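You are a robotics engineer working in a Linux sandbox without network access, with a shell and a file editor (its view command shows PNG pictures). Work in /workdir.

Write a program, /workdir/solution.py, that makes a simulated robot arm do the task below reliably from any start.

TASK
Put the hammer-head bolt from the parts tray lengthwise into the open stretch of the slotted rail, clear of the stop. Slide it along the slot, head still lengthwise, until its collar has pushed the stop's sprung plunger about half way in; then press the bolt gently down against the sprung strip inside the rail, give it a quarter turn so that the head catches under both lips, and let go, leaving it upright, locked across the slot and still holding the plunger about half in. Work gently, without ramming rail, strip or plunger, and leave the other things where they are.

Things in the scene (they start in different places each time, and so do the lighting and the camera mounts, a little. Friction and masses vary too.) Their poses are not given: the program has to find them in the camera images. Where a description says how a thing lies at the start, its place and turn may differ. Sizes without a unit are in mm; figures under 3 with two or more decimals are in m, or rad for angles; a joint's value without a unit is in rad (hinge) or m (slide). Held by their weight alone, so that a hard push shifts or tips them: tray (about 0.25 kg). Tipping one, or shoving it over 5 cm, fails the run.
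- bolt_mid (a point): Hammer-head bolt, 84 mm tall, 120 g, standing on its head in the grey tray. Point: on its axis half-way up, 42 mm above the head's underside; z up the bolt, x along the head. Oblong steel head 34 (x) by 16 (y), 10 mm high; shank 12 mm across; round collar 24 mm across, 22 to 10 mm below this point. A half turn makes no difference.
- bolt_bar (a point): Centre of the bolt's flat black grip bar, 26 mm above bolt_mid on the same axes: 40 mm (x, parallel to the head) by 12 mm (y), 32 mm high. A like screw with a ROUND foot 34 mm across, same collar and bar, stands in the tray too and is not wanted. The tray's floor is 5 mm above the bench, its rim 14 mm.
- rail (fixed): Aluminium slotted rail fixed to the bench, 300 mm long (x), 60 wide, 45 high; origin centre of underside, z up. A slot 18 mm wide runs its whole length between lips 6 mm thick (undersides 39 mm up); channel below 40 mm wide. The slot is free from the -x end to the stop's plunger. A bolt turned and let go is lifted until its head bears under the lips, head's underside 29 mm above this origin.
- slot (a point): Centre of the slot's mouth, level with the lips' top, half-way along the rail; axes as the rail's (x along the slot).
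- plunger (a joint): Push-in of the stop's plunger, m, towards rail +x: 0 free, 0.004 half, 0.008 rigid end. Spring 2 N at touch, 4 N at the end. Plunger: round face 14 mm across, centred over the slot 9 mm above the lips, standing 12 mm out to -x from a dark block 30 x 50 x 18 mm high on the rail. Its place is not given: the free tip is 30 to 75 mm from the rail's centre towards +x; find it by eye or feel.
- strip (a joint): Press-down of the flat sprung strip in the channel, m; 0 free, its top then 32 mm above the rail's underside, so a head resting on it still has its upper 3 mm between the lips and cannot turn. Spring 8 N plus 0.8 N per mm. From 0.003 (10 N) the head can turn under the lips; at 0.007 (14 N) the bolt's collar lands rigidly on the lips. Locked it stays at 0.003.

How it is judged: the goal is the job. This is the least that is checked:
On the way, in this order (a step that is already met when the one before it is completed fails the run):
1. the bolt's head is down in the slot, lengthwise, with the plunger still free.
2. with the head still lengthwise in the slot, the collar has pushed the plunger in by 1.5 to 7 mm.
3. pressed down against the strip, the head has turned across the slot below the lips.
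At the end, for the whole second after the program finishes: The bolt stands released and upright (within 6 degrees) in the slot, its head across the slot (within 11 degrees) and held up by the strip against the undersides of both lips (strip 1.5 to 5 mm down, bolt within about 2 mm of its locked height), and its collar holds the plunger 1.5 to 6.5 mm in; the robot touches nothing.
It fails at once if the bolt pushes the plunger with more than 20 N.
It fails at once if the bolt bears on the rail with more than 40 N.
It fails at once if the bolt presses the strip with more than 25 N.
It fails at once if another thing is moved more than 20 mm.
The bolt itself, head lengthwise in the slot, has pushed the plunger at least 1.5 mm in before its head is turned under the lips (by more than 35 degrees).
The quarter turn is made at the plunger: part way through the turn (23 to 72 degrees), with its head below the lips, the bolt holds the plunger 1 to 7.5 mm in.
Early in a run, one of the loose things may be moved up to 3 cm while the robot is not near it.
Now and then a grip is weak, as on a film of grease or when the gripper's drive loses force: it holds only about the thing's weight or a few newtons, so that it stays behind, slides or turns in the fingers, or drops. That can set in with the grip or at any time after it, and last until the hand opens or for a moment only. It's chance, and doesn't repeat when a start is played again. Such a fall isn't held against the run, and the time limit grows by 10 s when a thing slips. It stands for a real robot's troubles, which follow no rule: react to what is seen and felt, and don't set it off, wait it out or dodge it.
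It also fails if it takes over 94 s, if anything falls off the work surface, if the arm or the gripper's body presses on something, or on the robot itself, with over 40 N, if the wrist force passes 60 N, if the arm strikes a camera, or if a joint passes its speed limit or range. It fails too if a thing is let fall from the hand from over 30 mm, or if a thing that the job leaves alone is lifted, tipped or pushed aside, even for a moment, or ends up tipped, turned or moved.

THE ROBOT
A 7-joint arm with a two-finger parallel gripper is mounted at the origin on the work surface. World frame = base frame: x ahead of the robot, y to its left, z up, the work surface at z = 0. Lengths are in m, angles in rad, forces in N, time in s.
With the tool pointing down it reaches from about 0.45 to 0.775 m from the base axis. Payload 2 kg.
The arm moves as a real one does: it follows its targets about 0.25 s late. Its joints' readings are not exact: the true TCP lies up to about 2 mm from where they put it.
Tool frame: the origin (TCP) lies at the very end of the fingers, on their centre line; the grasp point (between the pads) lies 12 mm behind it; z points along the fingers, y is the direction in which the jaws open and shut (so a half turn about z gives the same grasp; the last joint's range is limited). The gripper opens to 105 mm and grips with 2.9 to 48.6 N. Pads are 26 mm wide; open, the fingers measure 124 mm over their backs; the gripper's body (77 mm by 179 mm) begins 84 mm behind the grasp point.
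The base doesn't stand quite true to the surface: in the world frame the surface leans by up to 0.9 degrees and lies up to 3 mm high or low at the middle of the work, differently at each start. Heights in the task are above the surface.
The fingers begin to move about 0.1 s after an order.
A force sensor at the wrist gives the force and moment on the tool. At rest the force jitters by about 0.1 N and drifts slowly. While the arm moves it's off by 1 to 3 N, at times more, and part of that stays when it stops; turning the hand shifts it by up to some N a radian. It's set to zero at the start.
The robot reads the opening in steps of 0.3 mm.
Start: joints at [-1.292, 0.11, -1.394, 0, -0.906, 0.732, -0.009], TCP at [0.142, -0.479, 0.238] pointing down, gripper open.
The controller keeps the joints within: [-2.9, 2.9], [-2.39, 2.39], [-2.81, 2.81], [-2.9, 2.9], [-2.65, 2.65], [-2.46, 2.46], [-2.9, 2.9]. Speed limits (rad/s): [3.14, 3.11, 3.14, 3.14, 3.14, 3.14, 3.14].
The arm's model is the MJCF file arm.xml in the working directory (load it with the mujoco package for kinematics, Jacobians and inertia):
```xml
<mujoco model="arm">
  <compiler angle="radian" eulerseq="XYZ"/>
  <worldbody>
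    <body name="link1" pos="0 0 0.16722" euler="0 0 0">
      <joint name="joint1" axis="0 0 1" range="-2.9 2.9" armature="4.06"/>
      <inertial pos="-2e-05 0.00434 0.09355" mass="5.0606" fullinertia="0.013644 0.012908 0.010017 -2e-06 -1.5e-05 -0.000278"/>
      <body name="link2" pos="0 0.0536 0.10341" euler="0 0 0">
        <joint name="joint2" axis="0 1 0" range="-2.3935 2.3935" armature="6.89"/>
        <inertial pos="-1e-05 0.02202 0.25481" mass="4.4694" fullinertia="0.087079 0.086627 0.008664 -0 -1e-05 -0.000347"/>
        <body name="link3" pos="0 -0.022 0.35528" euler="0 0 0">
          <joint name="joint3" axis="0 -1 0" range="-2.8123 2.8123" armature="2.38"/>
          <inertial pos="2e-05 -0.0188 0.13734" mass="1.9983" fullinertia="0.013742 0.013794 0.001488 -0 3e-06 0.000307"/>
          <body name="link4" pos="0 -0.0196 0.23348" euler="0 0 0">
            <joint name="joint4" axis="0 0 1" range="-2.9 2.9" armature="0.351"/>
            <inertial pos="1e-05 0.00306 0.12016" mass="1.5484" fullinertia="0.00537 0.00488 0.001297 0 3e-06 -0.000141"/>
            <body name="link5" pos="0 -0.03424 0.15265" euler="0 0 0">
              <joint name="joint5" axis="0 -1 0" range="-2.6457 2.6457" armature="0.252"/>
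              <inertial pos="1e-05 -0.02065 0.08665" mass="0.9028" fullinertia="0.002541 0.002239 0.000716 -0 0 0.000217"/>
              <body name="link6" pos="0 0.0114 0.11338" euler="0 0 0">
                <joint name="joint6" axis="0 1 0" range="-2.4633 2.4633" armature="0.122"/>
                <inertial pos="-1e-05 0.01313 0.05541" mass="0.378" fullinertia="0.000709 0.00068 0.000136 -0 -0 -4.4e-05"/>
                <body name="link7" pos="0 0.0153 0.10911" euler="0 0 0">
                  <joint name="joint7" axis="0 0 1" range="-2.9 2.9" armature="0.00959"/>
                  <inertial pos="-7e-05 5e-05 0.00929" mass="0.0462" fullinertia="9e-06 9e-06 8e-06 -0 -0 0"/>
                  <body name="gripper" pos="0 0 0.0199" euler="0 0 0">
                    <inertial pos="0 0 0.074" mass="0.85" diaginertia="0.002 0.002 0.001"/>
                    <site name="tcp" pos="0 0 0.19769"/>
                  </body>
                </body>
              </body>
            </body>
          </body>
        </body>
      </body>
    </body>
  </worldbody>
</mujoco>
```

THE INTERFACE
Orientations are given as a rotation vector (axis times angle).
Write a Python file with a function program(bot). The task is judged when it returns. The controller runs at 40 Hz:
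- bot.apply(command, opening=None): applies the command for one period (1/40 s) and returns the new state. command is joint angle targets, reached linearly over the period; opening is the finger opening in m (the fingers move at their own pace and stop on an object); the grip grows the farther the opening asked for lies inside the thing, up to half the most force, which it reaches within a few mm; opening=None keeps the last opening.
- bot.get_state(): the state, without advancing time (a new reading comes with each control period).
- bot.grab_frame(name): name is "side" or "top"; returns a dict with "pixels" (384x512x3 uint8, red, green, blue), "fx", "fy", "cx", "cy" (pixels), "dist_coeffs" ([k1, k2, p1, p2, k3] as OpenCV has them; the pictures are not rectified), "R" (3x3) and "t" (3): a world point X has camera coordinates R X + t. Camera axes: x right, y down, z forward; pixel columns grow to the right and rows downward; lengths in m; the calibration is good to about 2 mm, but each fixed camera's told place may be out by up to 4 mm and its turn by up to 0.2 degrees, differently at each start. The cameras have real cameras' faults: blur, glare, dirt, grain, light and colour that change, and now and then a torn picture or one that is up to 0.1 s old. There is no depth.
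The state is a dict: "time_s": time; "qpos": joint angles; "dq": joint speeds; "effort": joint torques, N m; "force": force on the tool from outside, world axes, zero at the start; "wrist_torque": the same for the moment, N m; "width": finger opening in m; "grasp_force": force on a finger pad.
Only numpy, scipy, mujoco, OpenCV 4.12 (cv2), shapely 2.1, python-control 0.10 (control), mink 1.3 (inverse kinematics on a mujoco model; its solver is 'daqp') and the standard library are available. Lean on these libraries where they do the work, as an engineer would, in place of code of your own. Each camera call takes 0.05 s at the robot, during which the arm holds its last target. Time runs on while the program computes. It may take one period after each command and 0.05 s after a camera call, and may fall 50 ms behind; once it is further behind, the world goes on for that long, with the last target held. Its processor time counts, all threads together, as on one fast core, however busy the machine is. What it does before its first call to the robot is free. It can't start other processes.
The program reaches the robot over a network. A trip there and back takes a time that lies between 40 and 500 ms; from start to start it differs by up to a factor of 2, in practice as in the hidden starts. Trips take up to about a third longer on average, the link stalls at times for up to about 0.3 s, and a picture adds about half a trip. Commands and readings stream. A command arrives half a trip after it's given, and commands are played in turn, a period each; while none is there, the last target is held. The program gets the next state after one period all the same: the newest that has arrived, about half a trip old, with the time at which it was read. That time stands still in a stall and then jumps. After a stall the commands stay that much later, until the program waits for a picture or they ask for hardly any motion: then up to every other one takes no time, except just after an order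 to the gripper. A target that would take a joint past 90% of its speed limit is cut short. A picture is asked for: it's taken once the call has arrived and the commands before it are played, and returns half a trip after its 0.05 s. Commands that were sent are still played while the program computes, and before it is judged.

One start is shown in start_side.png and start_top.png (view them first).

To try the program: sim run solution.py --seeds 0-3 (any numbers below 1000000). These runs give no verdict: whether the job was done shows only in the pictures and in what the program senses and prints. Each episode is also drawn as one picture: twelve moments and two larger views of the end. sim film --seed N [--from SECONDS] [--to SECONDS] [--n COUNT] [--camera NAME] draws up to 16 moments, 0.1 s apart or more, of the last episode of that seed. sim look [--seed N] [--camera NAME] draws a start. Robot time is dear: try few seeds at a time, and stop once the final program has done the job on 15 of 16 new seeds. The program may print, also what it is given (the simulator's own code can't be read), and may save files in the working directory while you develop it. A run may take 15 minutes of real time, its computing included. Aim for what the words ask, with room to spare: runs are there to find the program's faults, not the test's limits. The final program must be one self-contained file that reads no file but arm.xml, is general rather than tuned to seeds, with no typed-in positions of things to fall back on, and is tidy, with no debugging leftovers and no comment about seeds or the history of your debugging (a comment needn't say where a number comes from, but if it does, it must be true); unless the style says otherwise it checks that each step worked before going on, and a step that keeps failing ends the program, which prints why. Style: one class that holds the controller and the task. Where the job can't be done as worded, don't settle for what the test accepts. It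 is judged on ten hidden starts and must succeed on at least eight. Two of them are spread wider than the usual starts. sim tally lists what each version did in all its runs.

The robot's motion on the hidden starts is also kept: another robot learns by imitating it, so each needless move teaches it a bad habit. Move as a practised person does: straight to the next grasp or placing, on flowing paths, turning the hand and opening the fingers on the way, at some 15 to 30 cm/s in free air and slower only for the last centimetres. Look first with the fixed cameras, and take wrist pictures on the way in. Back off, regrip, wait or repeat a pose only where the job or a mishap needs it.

View /workdir/start_side.png

View /workdir/start_top.png

```bash
cd /workdir; ls -la; sim --help; sim run --help; sim look --help; sim film --help; nproc; python -V
```

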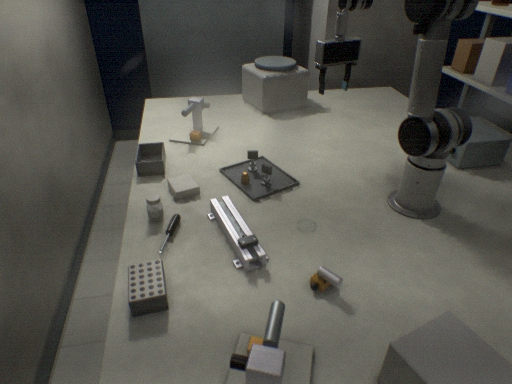

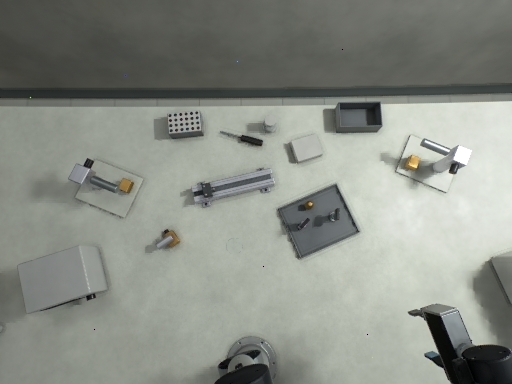

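```text
total 532
drwxr-xr-x  3 agent agent   4096 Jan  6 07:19 .
drwxr-xr-x 23 root  root    4096 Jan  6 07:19 ..
-rw-r--r--  1 agent agent   2399 Jan  1  1970 arm.xml
drwxr-xr-x  2 agent agent   4096 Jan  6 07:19 pics
-rw-r--r--  1 agent agent 320865 Jan  1  1970 start_side.png
-rw-r--r--  1 agent agent 203438 Jan  1  1970 start_top.png
usage: sim [-h] {run,look,film,tally} ...

positional arguments:
  {run,look,film,tally}

options:
  -h, --help            show this help message and exit
usage: sim run [-h] [--seeds SEEDS] [--film] program

positional arguments:
  program

options:
  -h, --help     show this help message and exit
  --seeds SEEDS
  --film
usage: sim look [-h] [--seed SEED] [--camera CAMERA]

options:
  -h, --help       show this help message and exit
  --seed SEED
  --camera CAMERA
usage: sim film [-h] [--seed SEED] [--from START] [--to STOP] [--n N]
                [--camera CAMERA]

options:
  -h, --help       show this help message and exit
  --seed SEED
  --from START
  --to STOP
  --n N
  --camera CAMERA
4
Python 3.13.15
```

```bash
cd /workdir; mkdir -p data; cat > cap.py <<'E'
import pickle, numpy as np, time, os
def program(bot):
    s=bot.get_state(); print(s)
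    fr=[]
    for i in range(3):
        for n in ("top","side"):
            f=bot.grab_frame(n); f['name']=n; fr.append(f); print(n,bot.get_state()['time_s'])
    for f in fr[:2]: print({k:v for k,v in f.items() if k!='pixels'})
    k=len(os.listdir('data'))
    pickle.dump(fr,open('data/f%d_%d.pkl'%(k,os.getpid()),'wb'))
E
sim run cap.py --seeds 0-1; ls data pics; sim look --seed 2; sim tally
```

```text
seed 0: ran (2.01 s)
  peaks (forces smoothed over 0.04 s; joint_speed as a share of its limit): {'wrist_N': 0.02, 'joint_speed': 0.0}
  printed:
    {'time_s': 0.0, 'qpos': array([-1.29191590e+00,  1.10641262e-01, -1.39452412e+00,  8.45699973e-05,
           -9.06106111e-01,  7.31657396e-01, -8.86561393e-03]), 'dq': array([-0.00067683, -0.00018971, -0.00083021, -0.00032272,  0.00123669,
            0.00166004, -0.00013785]), 'effort': array([-7.88592148e-02, -3.02443555e+01,  1.76296741e+01, -5.60950982e-01,
            1.49080768e+00, -1.74027747e-02,  8.52694011e-03]), 'force': array([0., 0., 0.]), 'wrist_torque': array([-0.00220189, -0.00142426, -0.00331199]), 'grasp_force': 0.0, 'width': 0.105258}
    top 0.0917
    side 0.2167
    top 0.3417
    side 0.4583
    top 0.575
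    side 0.6917
    {'fx': 327.36, 'fy': 327.36, 'cx': 257.98, 'cy': 202.62, 'dist_coeffs': array([0.0384, 0.    , 0.    , 0.    , 0.    ]), 'R': array([[-0.00588405, -0.99996235, -0.00637841],
           [-0.98524136,  0.00688838, -0.17103223],
           [ 0.17106972,  0.00527791, -0.98524479]]), 't': array([-0.03306269,  0.54802367,  1.12217039]), 'name': 'top'}
    {'fx': 368.848, 'fy': 368.73066666666665, 'cx': 257.58, 'cy': 191.2493333333333, 'dist_coeffs': array([ 7.630e-03, -4.988e-02, -9.000e-05, -4.700e-04,  3.309e-02]), 'R': array([[-0.98110672,  0.1925943 ,  0.01835837],
           [ 0.09132786,  0.54470291, -0.83364139],
           [-0.17055444, -0.81621454, -0.55200091]]), 't': array([0.54123676, 0.03163986, 1.24859624]), 'name': 'side'}
seed 1: ran (2.19 s)
  peaks (forces smoothed over 0.04 s; joint_speed as a share of its limit): {'wrist_N': 0.02, 'joint_speed': 0.0}
  printed:
    {'time_s': 0.0, 'qpos': array([-1.29190441e+00,  1.10666997e-01, -1.39455485e+00,  5.54333605e-05,
           -9.06097183e-01,  7.31713266e-01, -8.90902410e-03]), 'dq': array([-5.57572691e-04,  1.42548517e-05,  1.12003292e-03,  8.34029356e-04,
            2.58544784e-04,  7.39330082e-04,  6.55306661e-04]), 'effort': array([ 2.46590046e-01, -3.04579333e+01,  1.76201804e+01, -4.98764453e-01,
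            1.47972965e+00, -3.53530159e-03,  8.15880800e-03]), 'force': array([0., 0., 0.]), 'wrist_torque': array([ 0.0032683 , -0.00747773,  0.00221236]), 'grasp_force': 0.0, 'width': 0.105258}
    top 0.1167
    side 0.2583
    top 0.4083
    side 0.5583
    top 0.7083
    side 0.8583
    {'fx': 327.36, 'fy': 327.36, 'cx': 257.98, 'cy': 202.62, 'dist_coeffs': array([0.0384, 0.    , 0.    , 0.    , 0.    ]), 'R': array([[-0.01996894, -0.99979871, -0.00194387],
           [-0.98570511,  0.0200127 , -0.16728696],
           [ 0.16729219, -0.00142446, -0.98590633]]), 't': array([-0.01260637,  0.54739927,  1.14607894]), 'name': 'top'}
    {'fx': 368.848, 'fy': 368.73066666666665, 'cx': 257.58, 'cy': 191.2493333333333, 'dist_coeffs': array([ 7.630e-03, -4.988e-02, -9.000e-05, -4.700e-04,  3.309e-02]), 'R': array([[-0.97566167,  0.21916368, -0.00718209],
           [ 0.12640838,  0.53537165, -0.83510365],
           [-0.17917931, -0.8156865 , -0.55004573]]), 't': array([0.53470383, 0.00307278, 1.27188626]), 'name': 'side'}
2 run
data:
f0_904.pkl
f1_905.pkl

pics:
picture: /workdir/pics/look_1.png
version 1, cap.py: 2 runs, on seeds 0-1; peak wrist force 0 N, highest fall 0 mm, largest shift of a thing to be left alone 0 mm
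The program as it stands hasn't run.
```

```bash
cd /workdir; cat > v.py <<'E'
import pickle,cv2,numpy as np,glob
rows=[]
for fn in sorted(glob.glob('data/f*')):
    fr=pickle.load(open(fn,'rb'))
    t=fr[0]['pixels'][130:280,170:380]; s=fr[1]['pixels'][135:285,150:360]
    rows.append(np.hstack([cv2.resize(x,None,fx=4.5,fy=4.5,interpolation=cv2.INTER_CUBIC) for x in (t,s)]))
cv2.imwrite('pics/v.png',np.vstack(rows)[...,::-1])
E
python v.py
```

View /workdir/pics/v.png

View /workdir/pics/look_1.png

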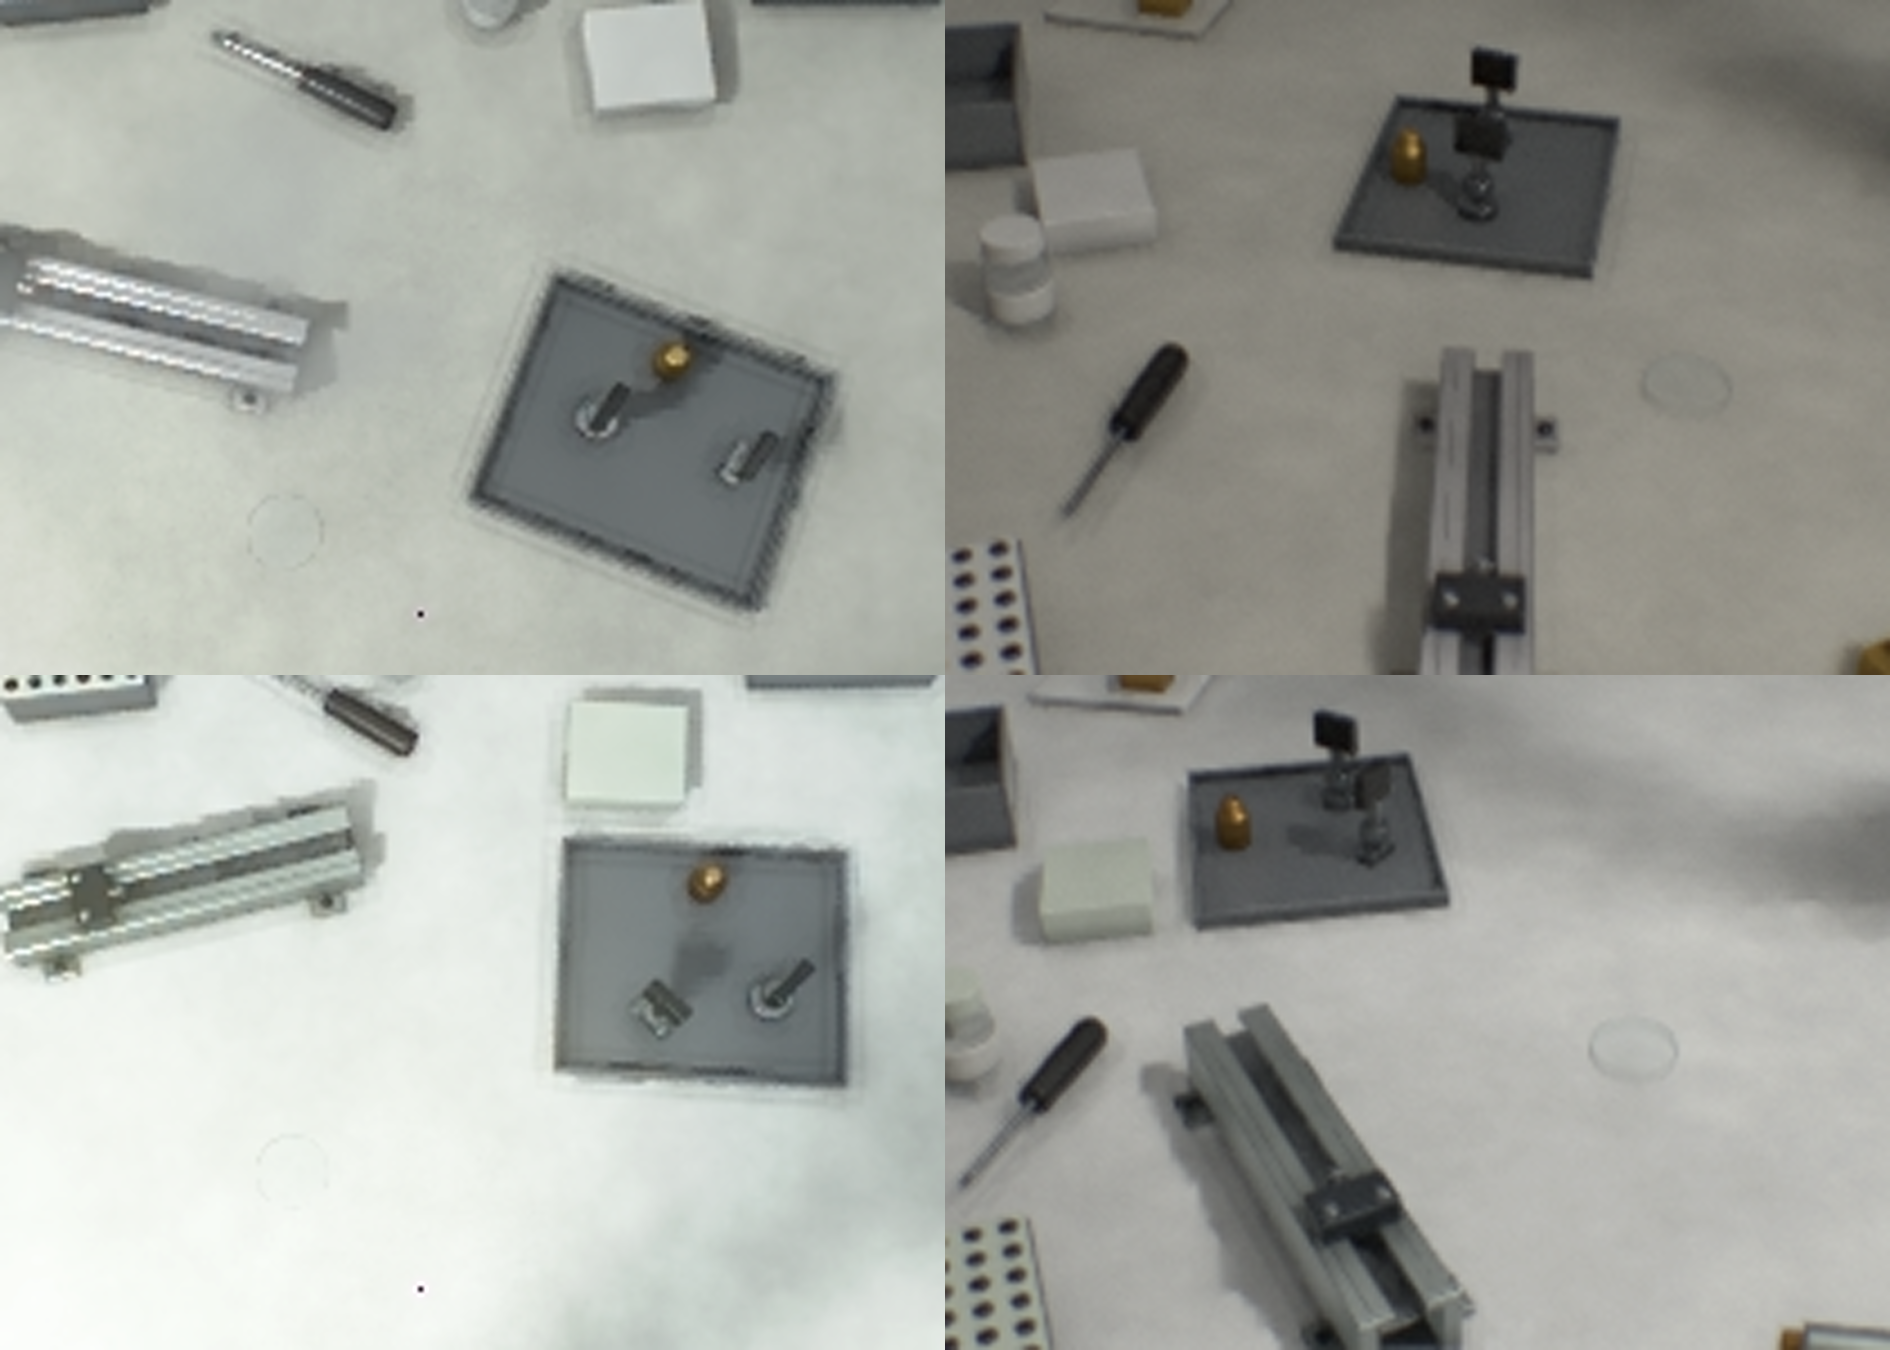

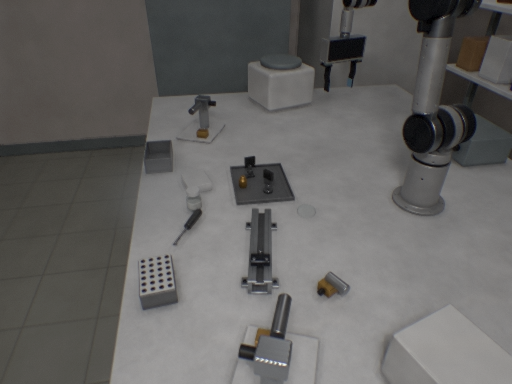

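```bash
cd /workdir; rm data/*; cat > cap.py <<'E'
import pickle, numpy as np, time, os
def program(bot):
    fr=[]
    for i in range(2):
        for n in ("top","side"):
            f=bot.grab_frame(n); f['name']=n; fr.append(f)
    fn='data/f%d.pkl'%os.getpid()
    print(fn,bot.get_state()['time_s'])
    pickle.dump(fr,open(fn,'wb'))
E
sim run cap.py --seeds 0-23 > cap.log; python - <<'E'
import re,os
t=open('cap.log').read()
for s,f,tt in re.findall(r'seed (\d+):.*?(data/f\d+.pkl) ([\d.]+)',t,re.S):
    os.rename(f,'data/s%02d.pkl'%int(s)); print(s,tt,end='; ')
E
cat > v.py <<'E'
import pickle,cv2,numpy as np,glob
for k,(y0,y1,x0,x1) in enumerate([(110,290,150,400),(125,305,130,380)]):
  ims=[pickle.load(open(fn,'rb'))[k]['pixels'][y0:y1,x0:x1] for fn in sorted(glob.glob('data/s*'))]
  im=np.vstack([np.hstack(ims[i:i+4]) for i in range(0,24,4)])
  cv2.imwrite('pics/v%d.png'%k,cv2.resize(im,None,fx=1.8,fy=1.8,interpolation=cv2.INTER_CUBIC)[...,::-1])
E
python v.py
```

View /workdir/pics/v0.png

View /workdir/pics/v1.png

```text
0 0.4583; 1 0.5583; 2 0.4333; 3 0.5833; 4 0.55; 5 0.4667; 6 0.5917; 7 0.5583; 8 0.45; 9 0.4667; 10 0.425; 11 0.55; 12 0.4333; 13 0.5167; 14 0.6083; 15 0.5833; 16 0.4917; 17 0.5417; 18 0.5333; 19 0.5417; 20 0.4417; 21 0.5417; 22 0.5917; 23 0.5333;
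```

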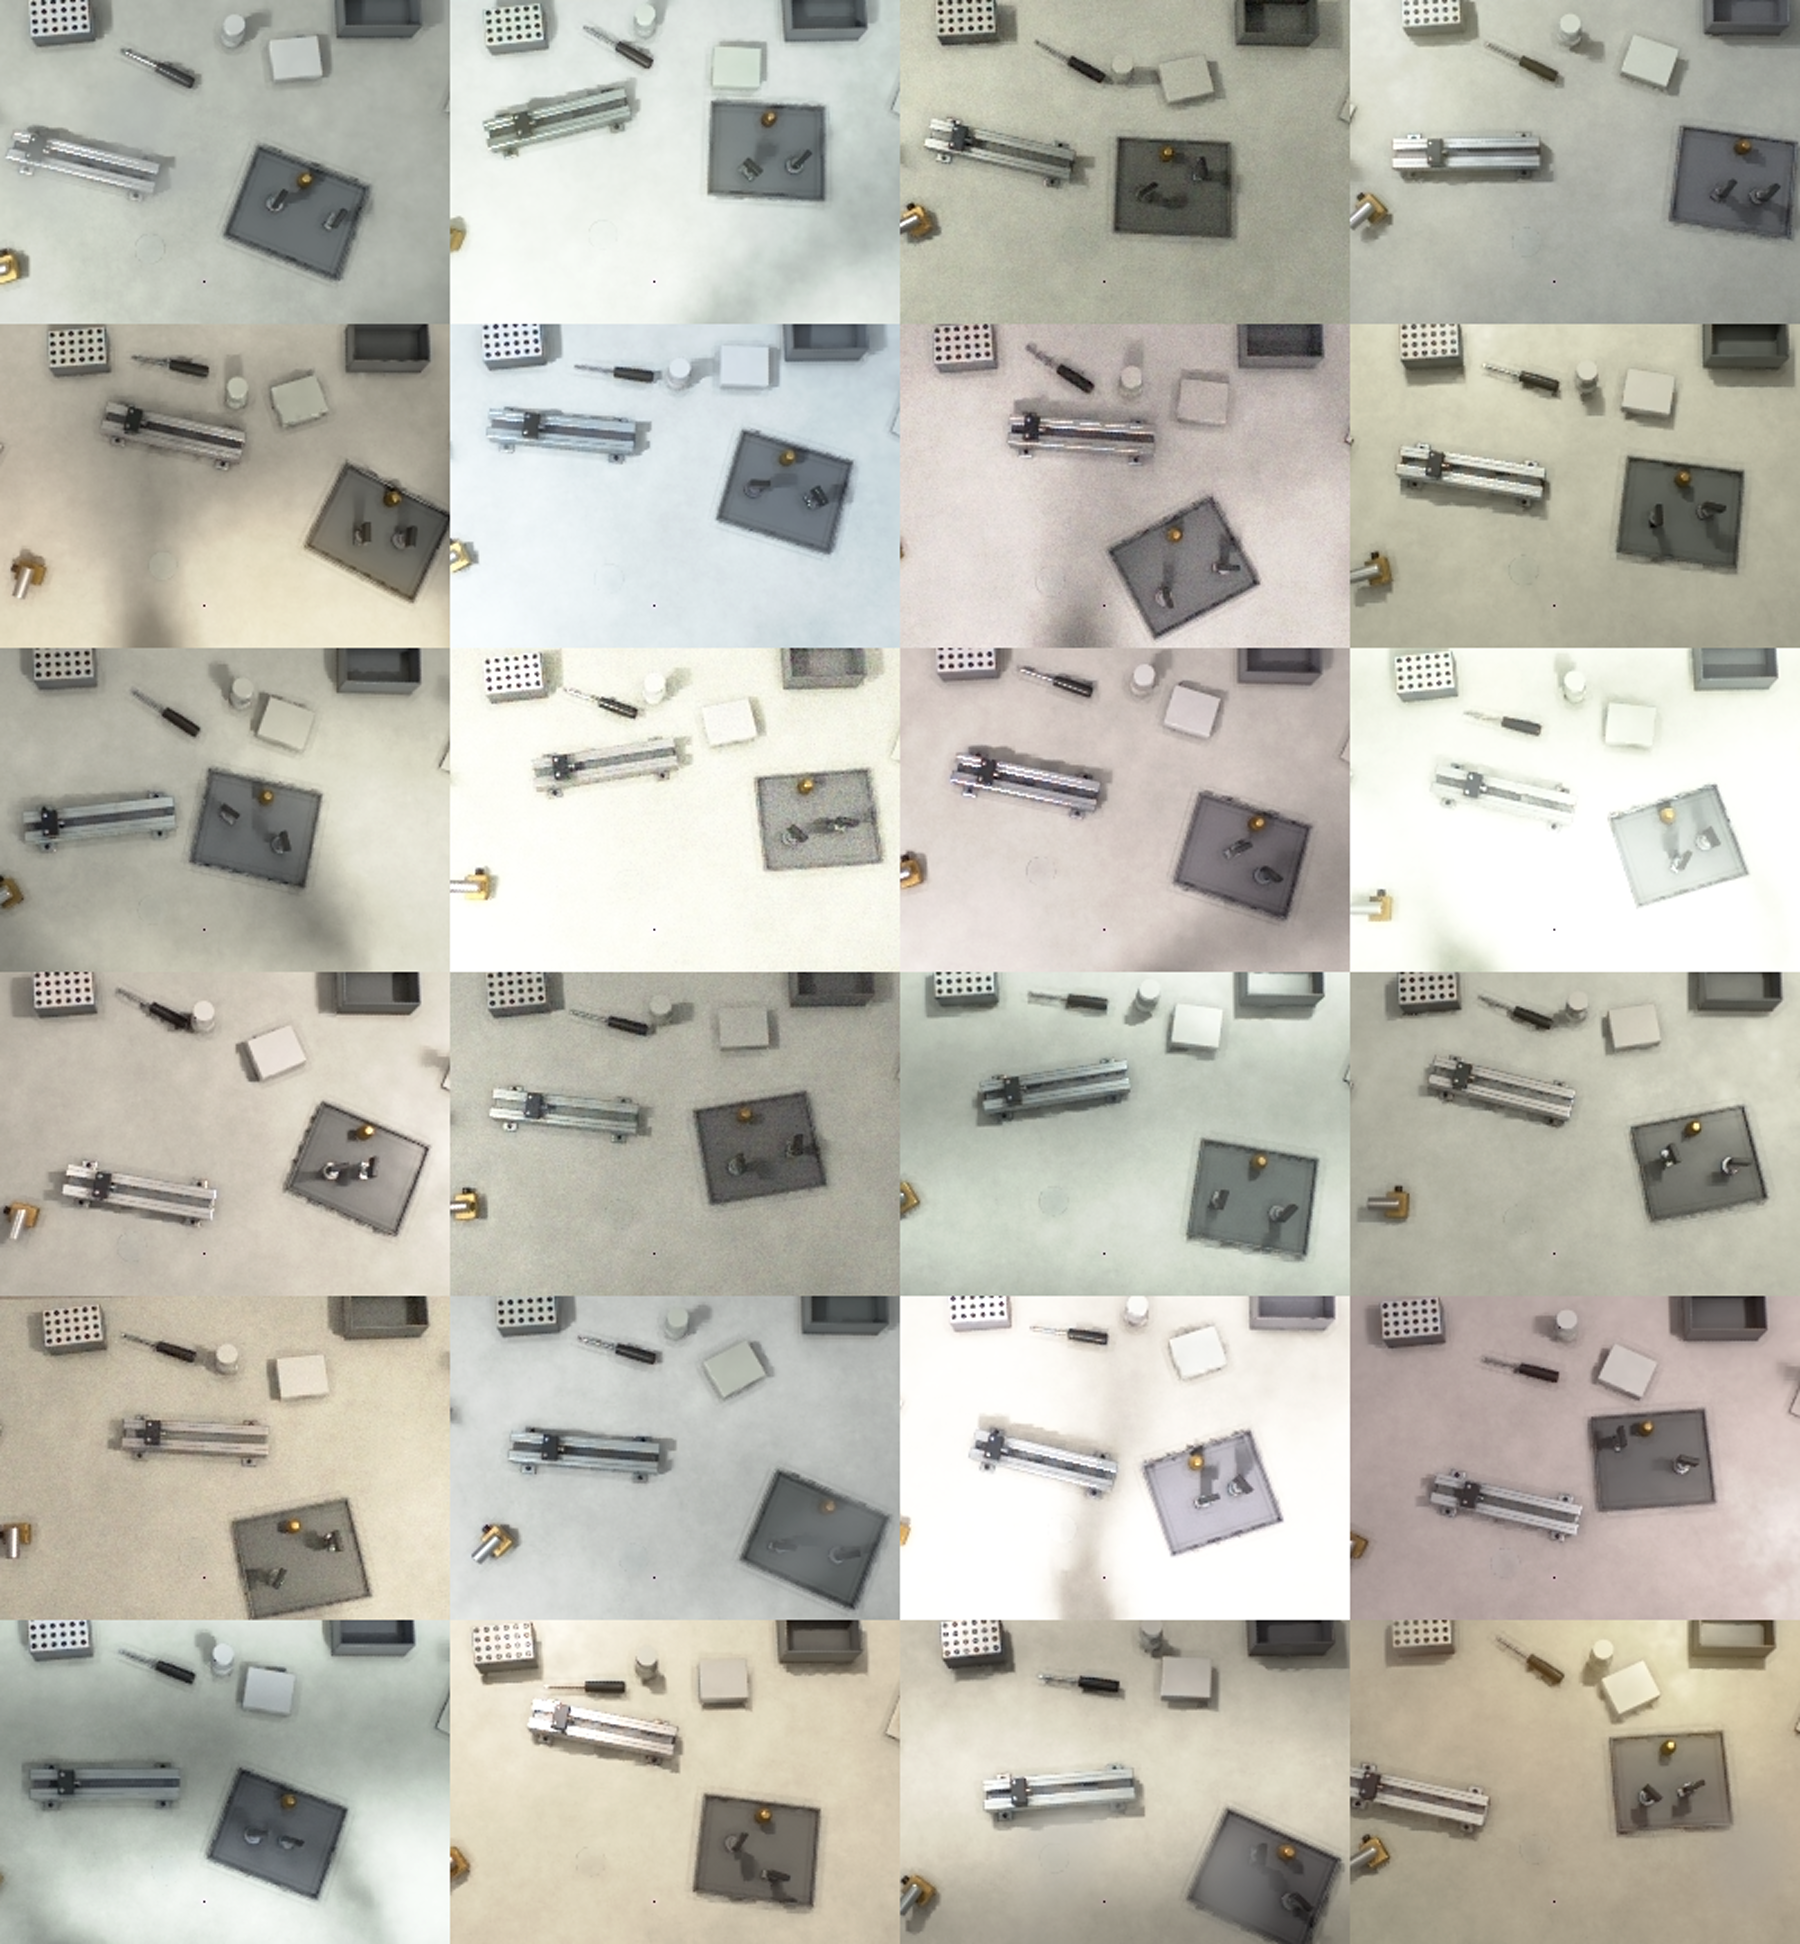

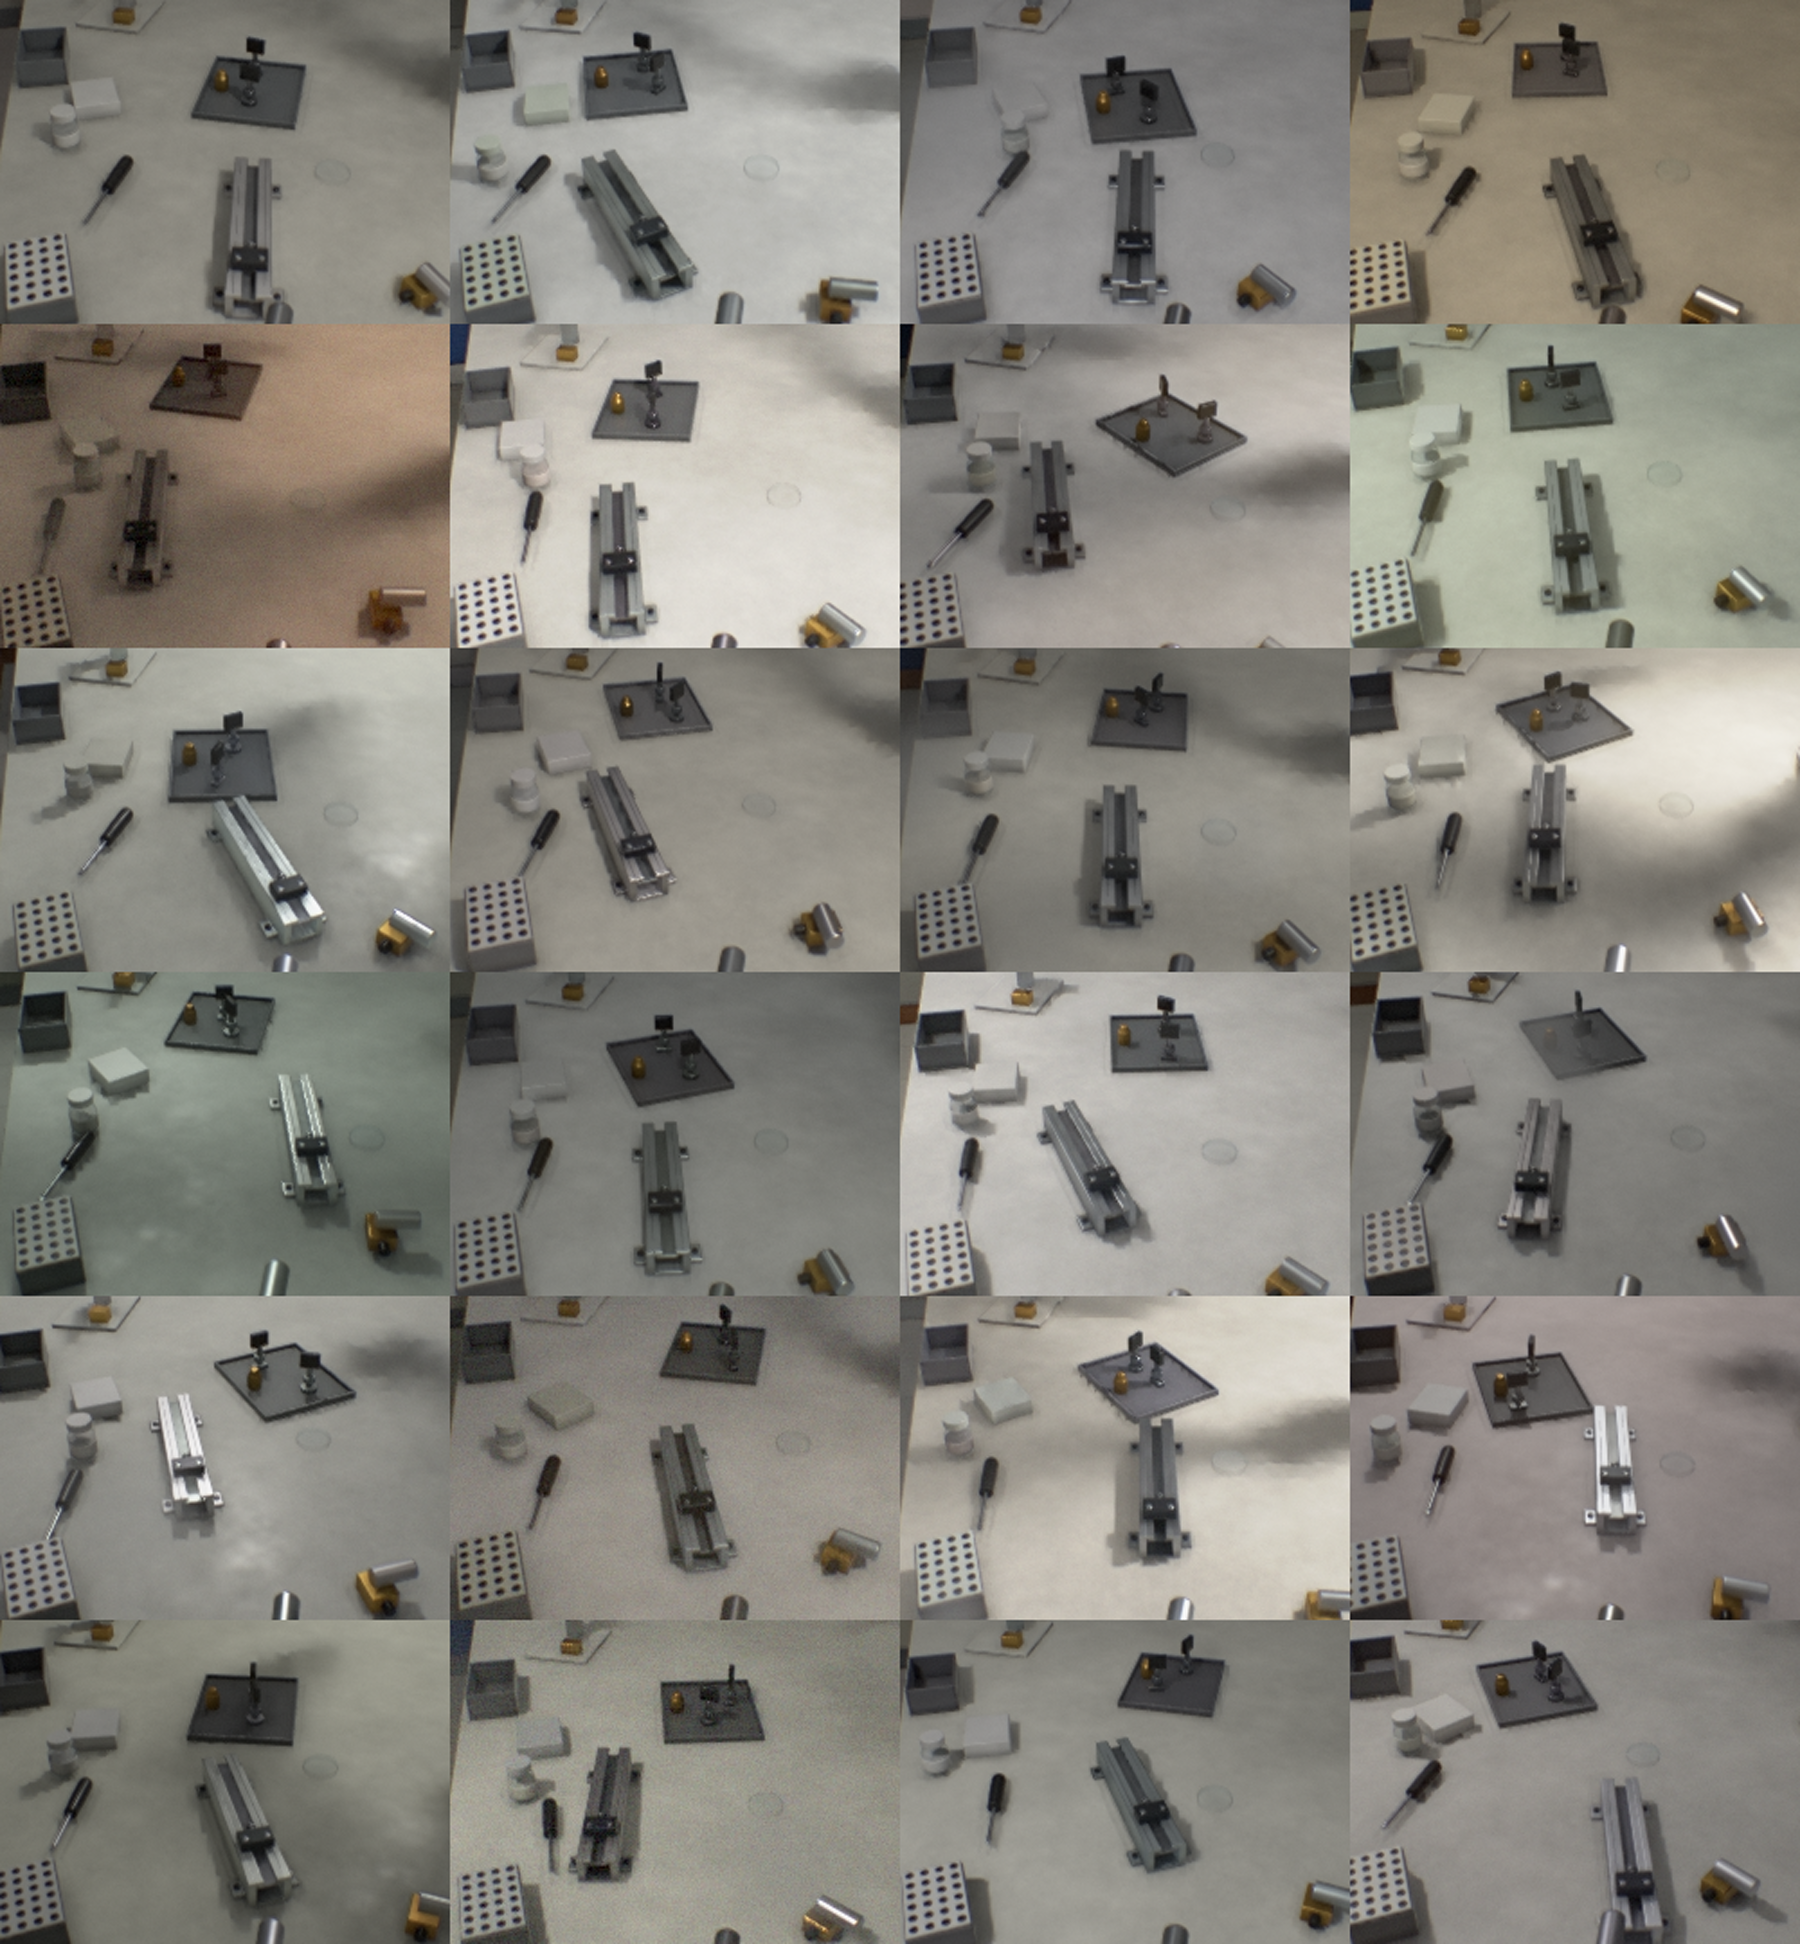

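```bash
cd /workdir; cat > dev.py <<'E'
import pickle,cv2,numpy as np,glob
def load(s): return pickle.load(open('data/s%02d.pkl'%s,'rb'))
def proj(f,X):
    X=np.asarray(X,float); K=np.array([[f['fx'],0,f['cx']],[0,f['fy'],f['cy']],[0,0,1]])
    return cv2.projectPoints(X.reshape(-1,3),cv2.Rodrigues(f['R'])[0],f['t'],K,f['dist_coeffs'])[0].reshape(X.shape[:-1]+(2,))
def stretch(im):
    im=im.astype(np.float32); lo,hi=np.percentile(im,[0.2,85]); return np.clip((im-lo)/(hi-lo)*230,0,255).astype(np.uint8)
def mosaic(ims,n,fn):
    ims=list(ims)
    while len(ims)%n: ims.append(ims[0]*0)
    cv2.imwrite(fn,np.vstack([np.hstack(ims[i:i+n]) for i in range(0,len(ims),n)])[...,::-1])
E
cat > v.py <<'E'
from dev import *
tc=[(297,212),(317,152),(272,188),(385,182),(380,208),(335,168),(285,243),(333,188),(257,180),(368,170),(344,208),(328,198),(357,196),(310,176),(357,224),(350,192),(302,262),(365,242),(313,196),(303,163),(283,211),(307,230),(355,256),(320,163)]
ims=[]
for s in range(24):
    fr=load(s); u,v=np.array(tc[s])/1.8+[150,110]
    f=fr[0]; d=f['R'].T@[(u-f['cx'])/f['fx'],(v-f['cy'])/f['fy'],1]; o=-f['R'].T@f['t']; X=o+d*(-o[2]/d[2])
    print(s,X.round(3),o.round(3),(-fr[1]['R'].T@fr[1]['t']).round(3))
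    for k in (0,1):
        u,v=proj(fr[k],X+[0,0,.03]).round().astype(int)
        im=(fr[k]['pixels'].astype(float)+fr[k+2]['pixels'])[v-26:v+26,u-26:u+26]
        ims.append(cv2.resize(stretch(im),None,fx=6,fy=6,interpolation=cv2.INTER_CUBIC))
mosaic(ims[:24],6,'pics/v0.png');mosaic(ims[24:],6,'pics/v1.png')
E
python v.py
```

View /workdir/pics/v0.png

View /workdir/pics/v1.png

```text
0 [ 0.461 -0.245  0.   ] [ 0.348 -0.043  1.199] [0.741 0.898 0.706]
1 [ 0.581 -0.283  0.   ] [ 0.348 -0.022  1.221] [0.749 0.919 0.706]
2 [ 0.516 -0.2    0.   ] [ 0.339 -0.018  1.221] [0.734 0.913 0.741]
3 [ 0.511 -0.405  0.   ] [ 0.337 -0.027  1.218] [0.71  0.922 0.699]
4 [ 0.476 -0.404  0.   ] [ 0.344 -0.032  1.228] [0.763 0.894 0.723]
5 [ 0.539 -0.327  0.   ] [ 0.342 -0.026  1.21 ] [0.725 0.906 0.725]
6 [ 0.404 -0.225  0.   ] [ 0.382 -0.04   1.216] [0.749 0.9   0.71 ]
7 [ 0.515 -0.297  0.   ] [ 0.321 -0.046  1.202] [0.718 0.889 0.728]
8 [ 0.529 -0.174  0.   ] [ 0.37  -0.011  1.214] [0.76  0.907 0.73 ]
9 [ 0.547 -0.396  0.   ] [ 0.353 -0.018  1.224] [0.762 0.923 0.711]
10 [ 0.453 -0.356  0.   ] [ 0.381 -0.038  1.232] [0.766 0.916 0.738]
11 [ 0.484 -0.292  0.   ] [ 0.332 -0.024  1.225] [0.743 0.905 0.73 ]
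12 [ 0.495 -0.374  0.   ] [ 0.34  -0.007  1.211] [0.717 0.926 0.722]
13 [ 0.526 -0.266  0.   ] [ 0.376 -0.031  1.226] [0.734 0.907 0.726]
14 [ 0.42  -0.372  0.   ] [ 0.354 -0.018  1.214] [0.727 0.904 0.709]
15 [ 0.491 -0.334  0.   ] [ 0.334 -0.032  1.22 ] [0.734 0.906 0.734]
16 [ 0.363 -0.232  0.   ] [ 0.347 -0.037  1.223] [0.76  0.897 0.696]
17 [ 0.393 -0.356  0.   ] [ 0.367 -0.026  1.21 ] [0.735 0.887 0.71 ]
18 [ 0.475 -0.261  0.   ] [ 0.336 -0.042  1.223] [0.721 0.911 0.735]
19 [ 0.572 -0.264  0.   ] [ 0.354 -0.04   1.217] [0.732 0.897 0.728]
20 [ 0.448 -0.232  0.   ] [0.353 0.006 1.222] [0.723 0.9   0.699]
21 [ 0.433 -0.272  0.   ] [0.379 0.002 1.21 ] [0.744 0.922 0.706]
22 [ 0.366 -0.334  0.   ] [ 0.344 -0.029  1.195] [0.742 0.908 0.708]
23 [ 0.549 -0.297  0.   ] [ 0.348 -0.008  1.233] [0.722 0.906 0.721]
```

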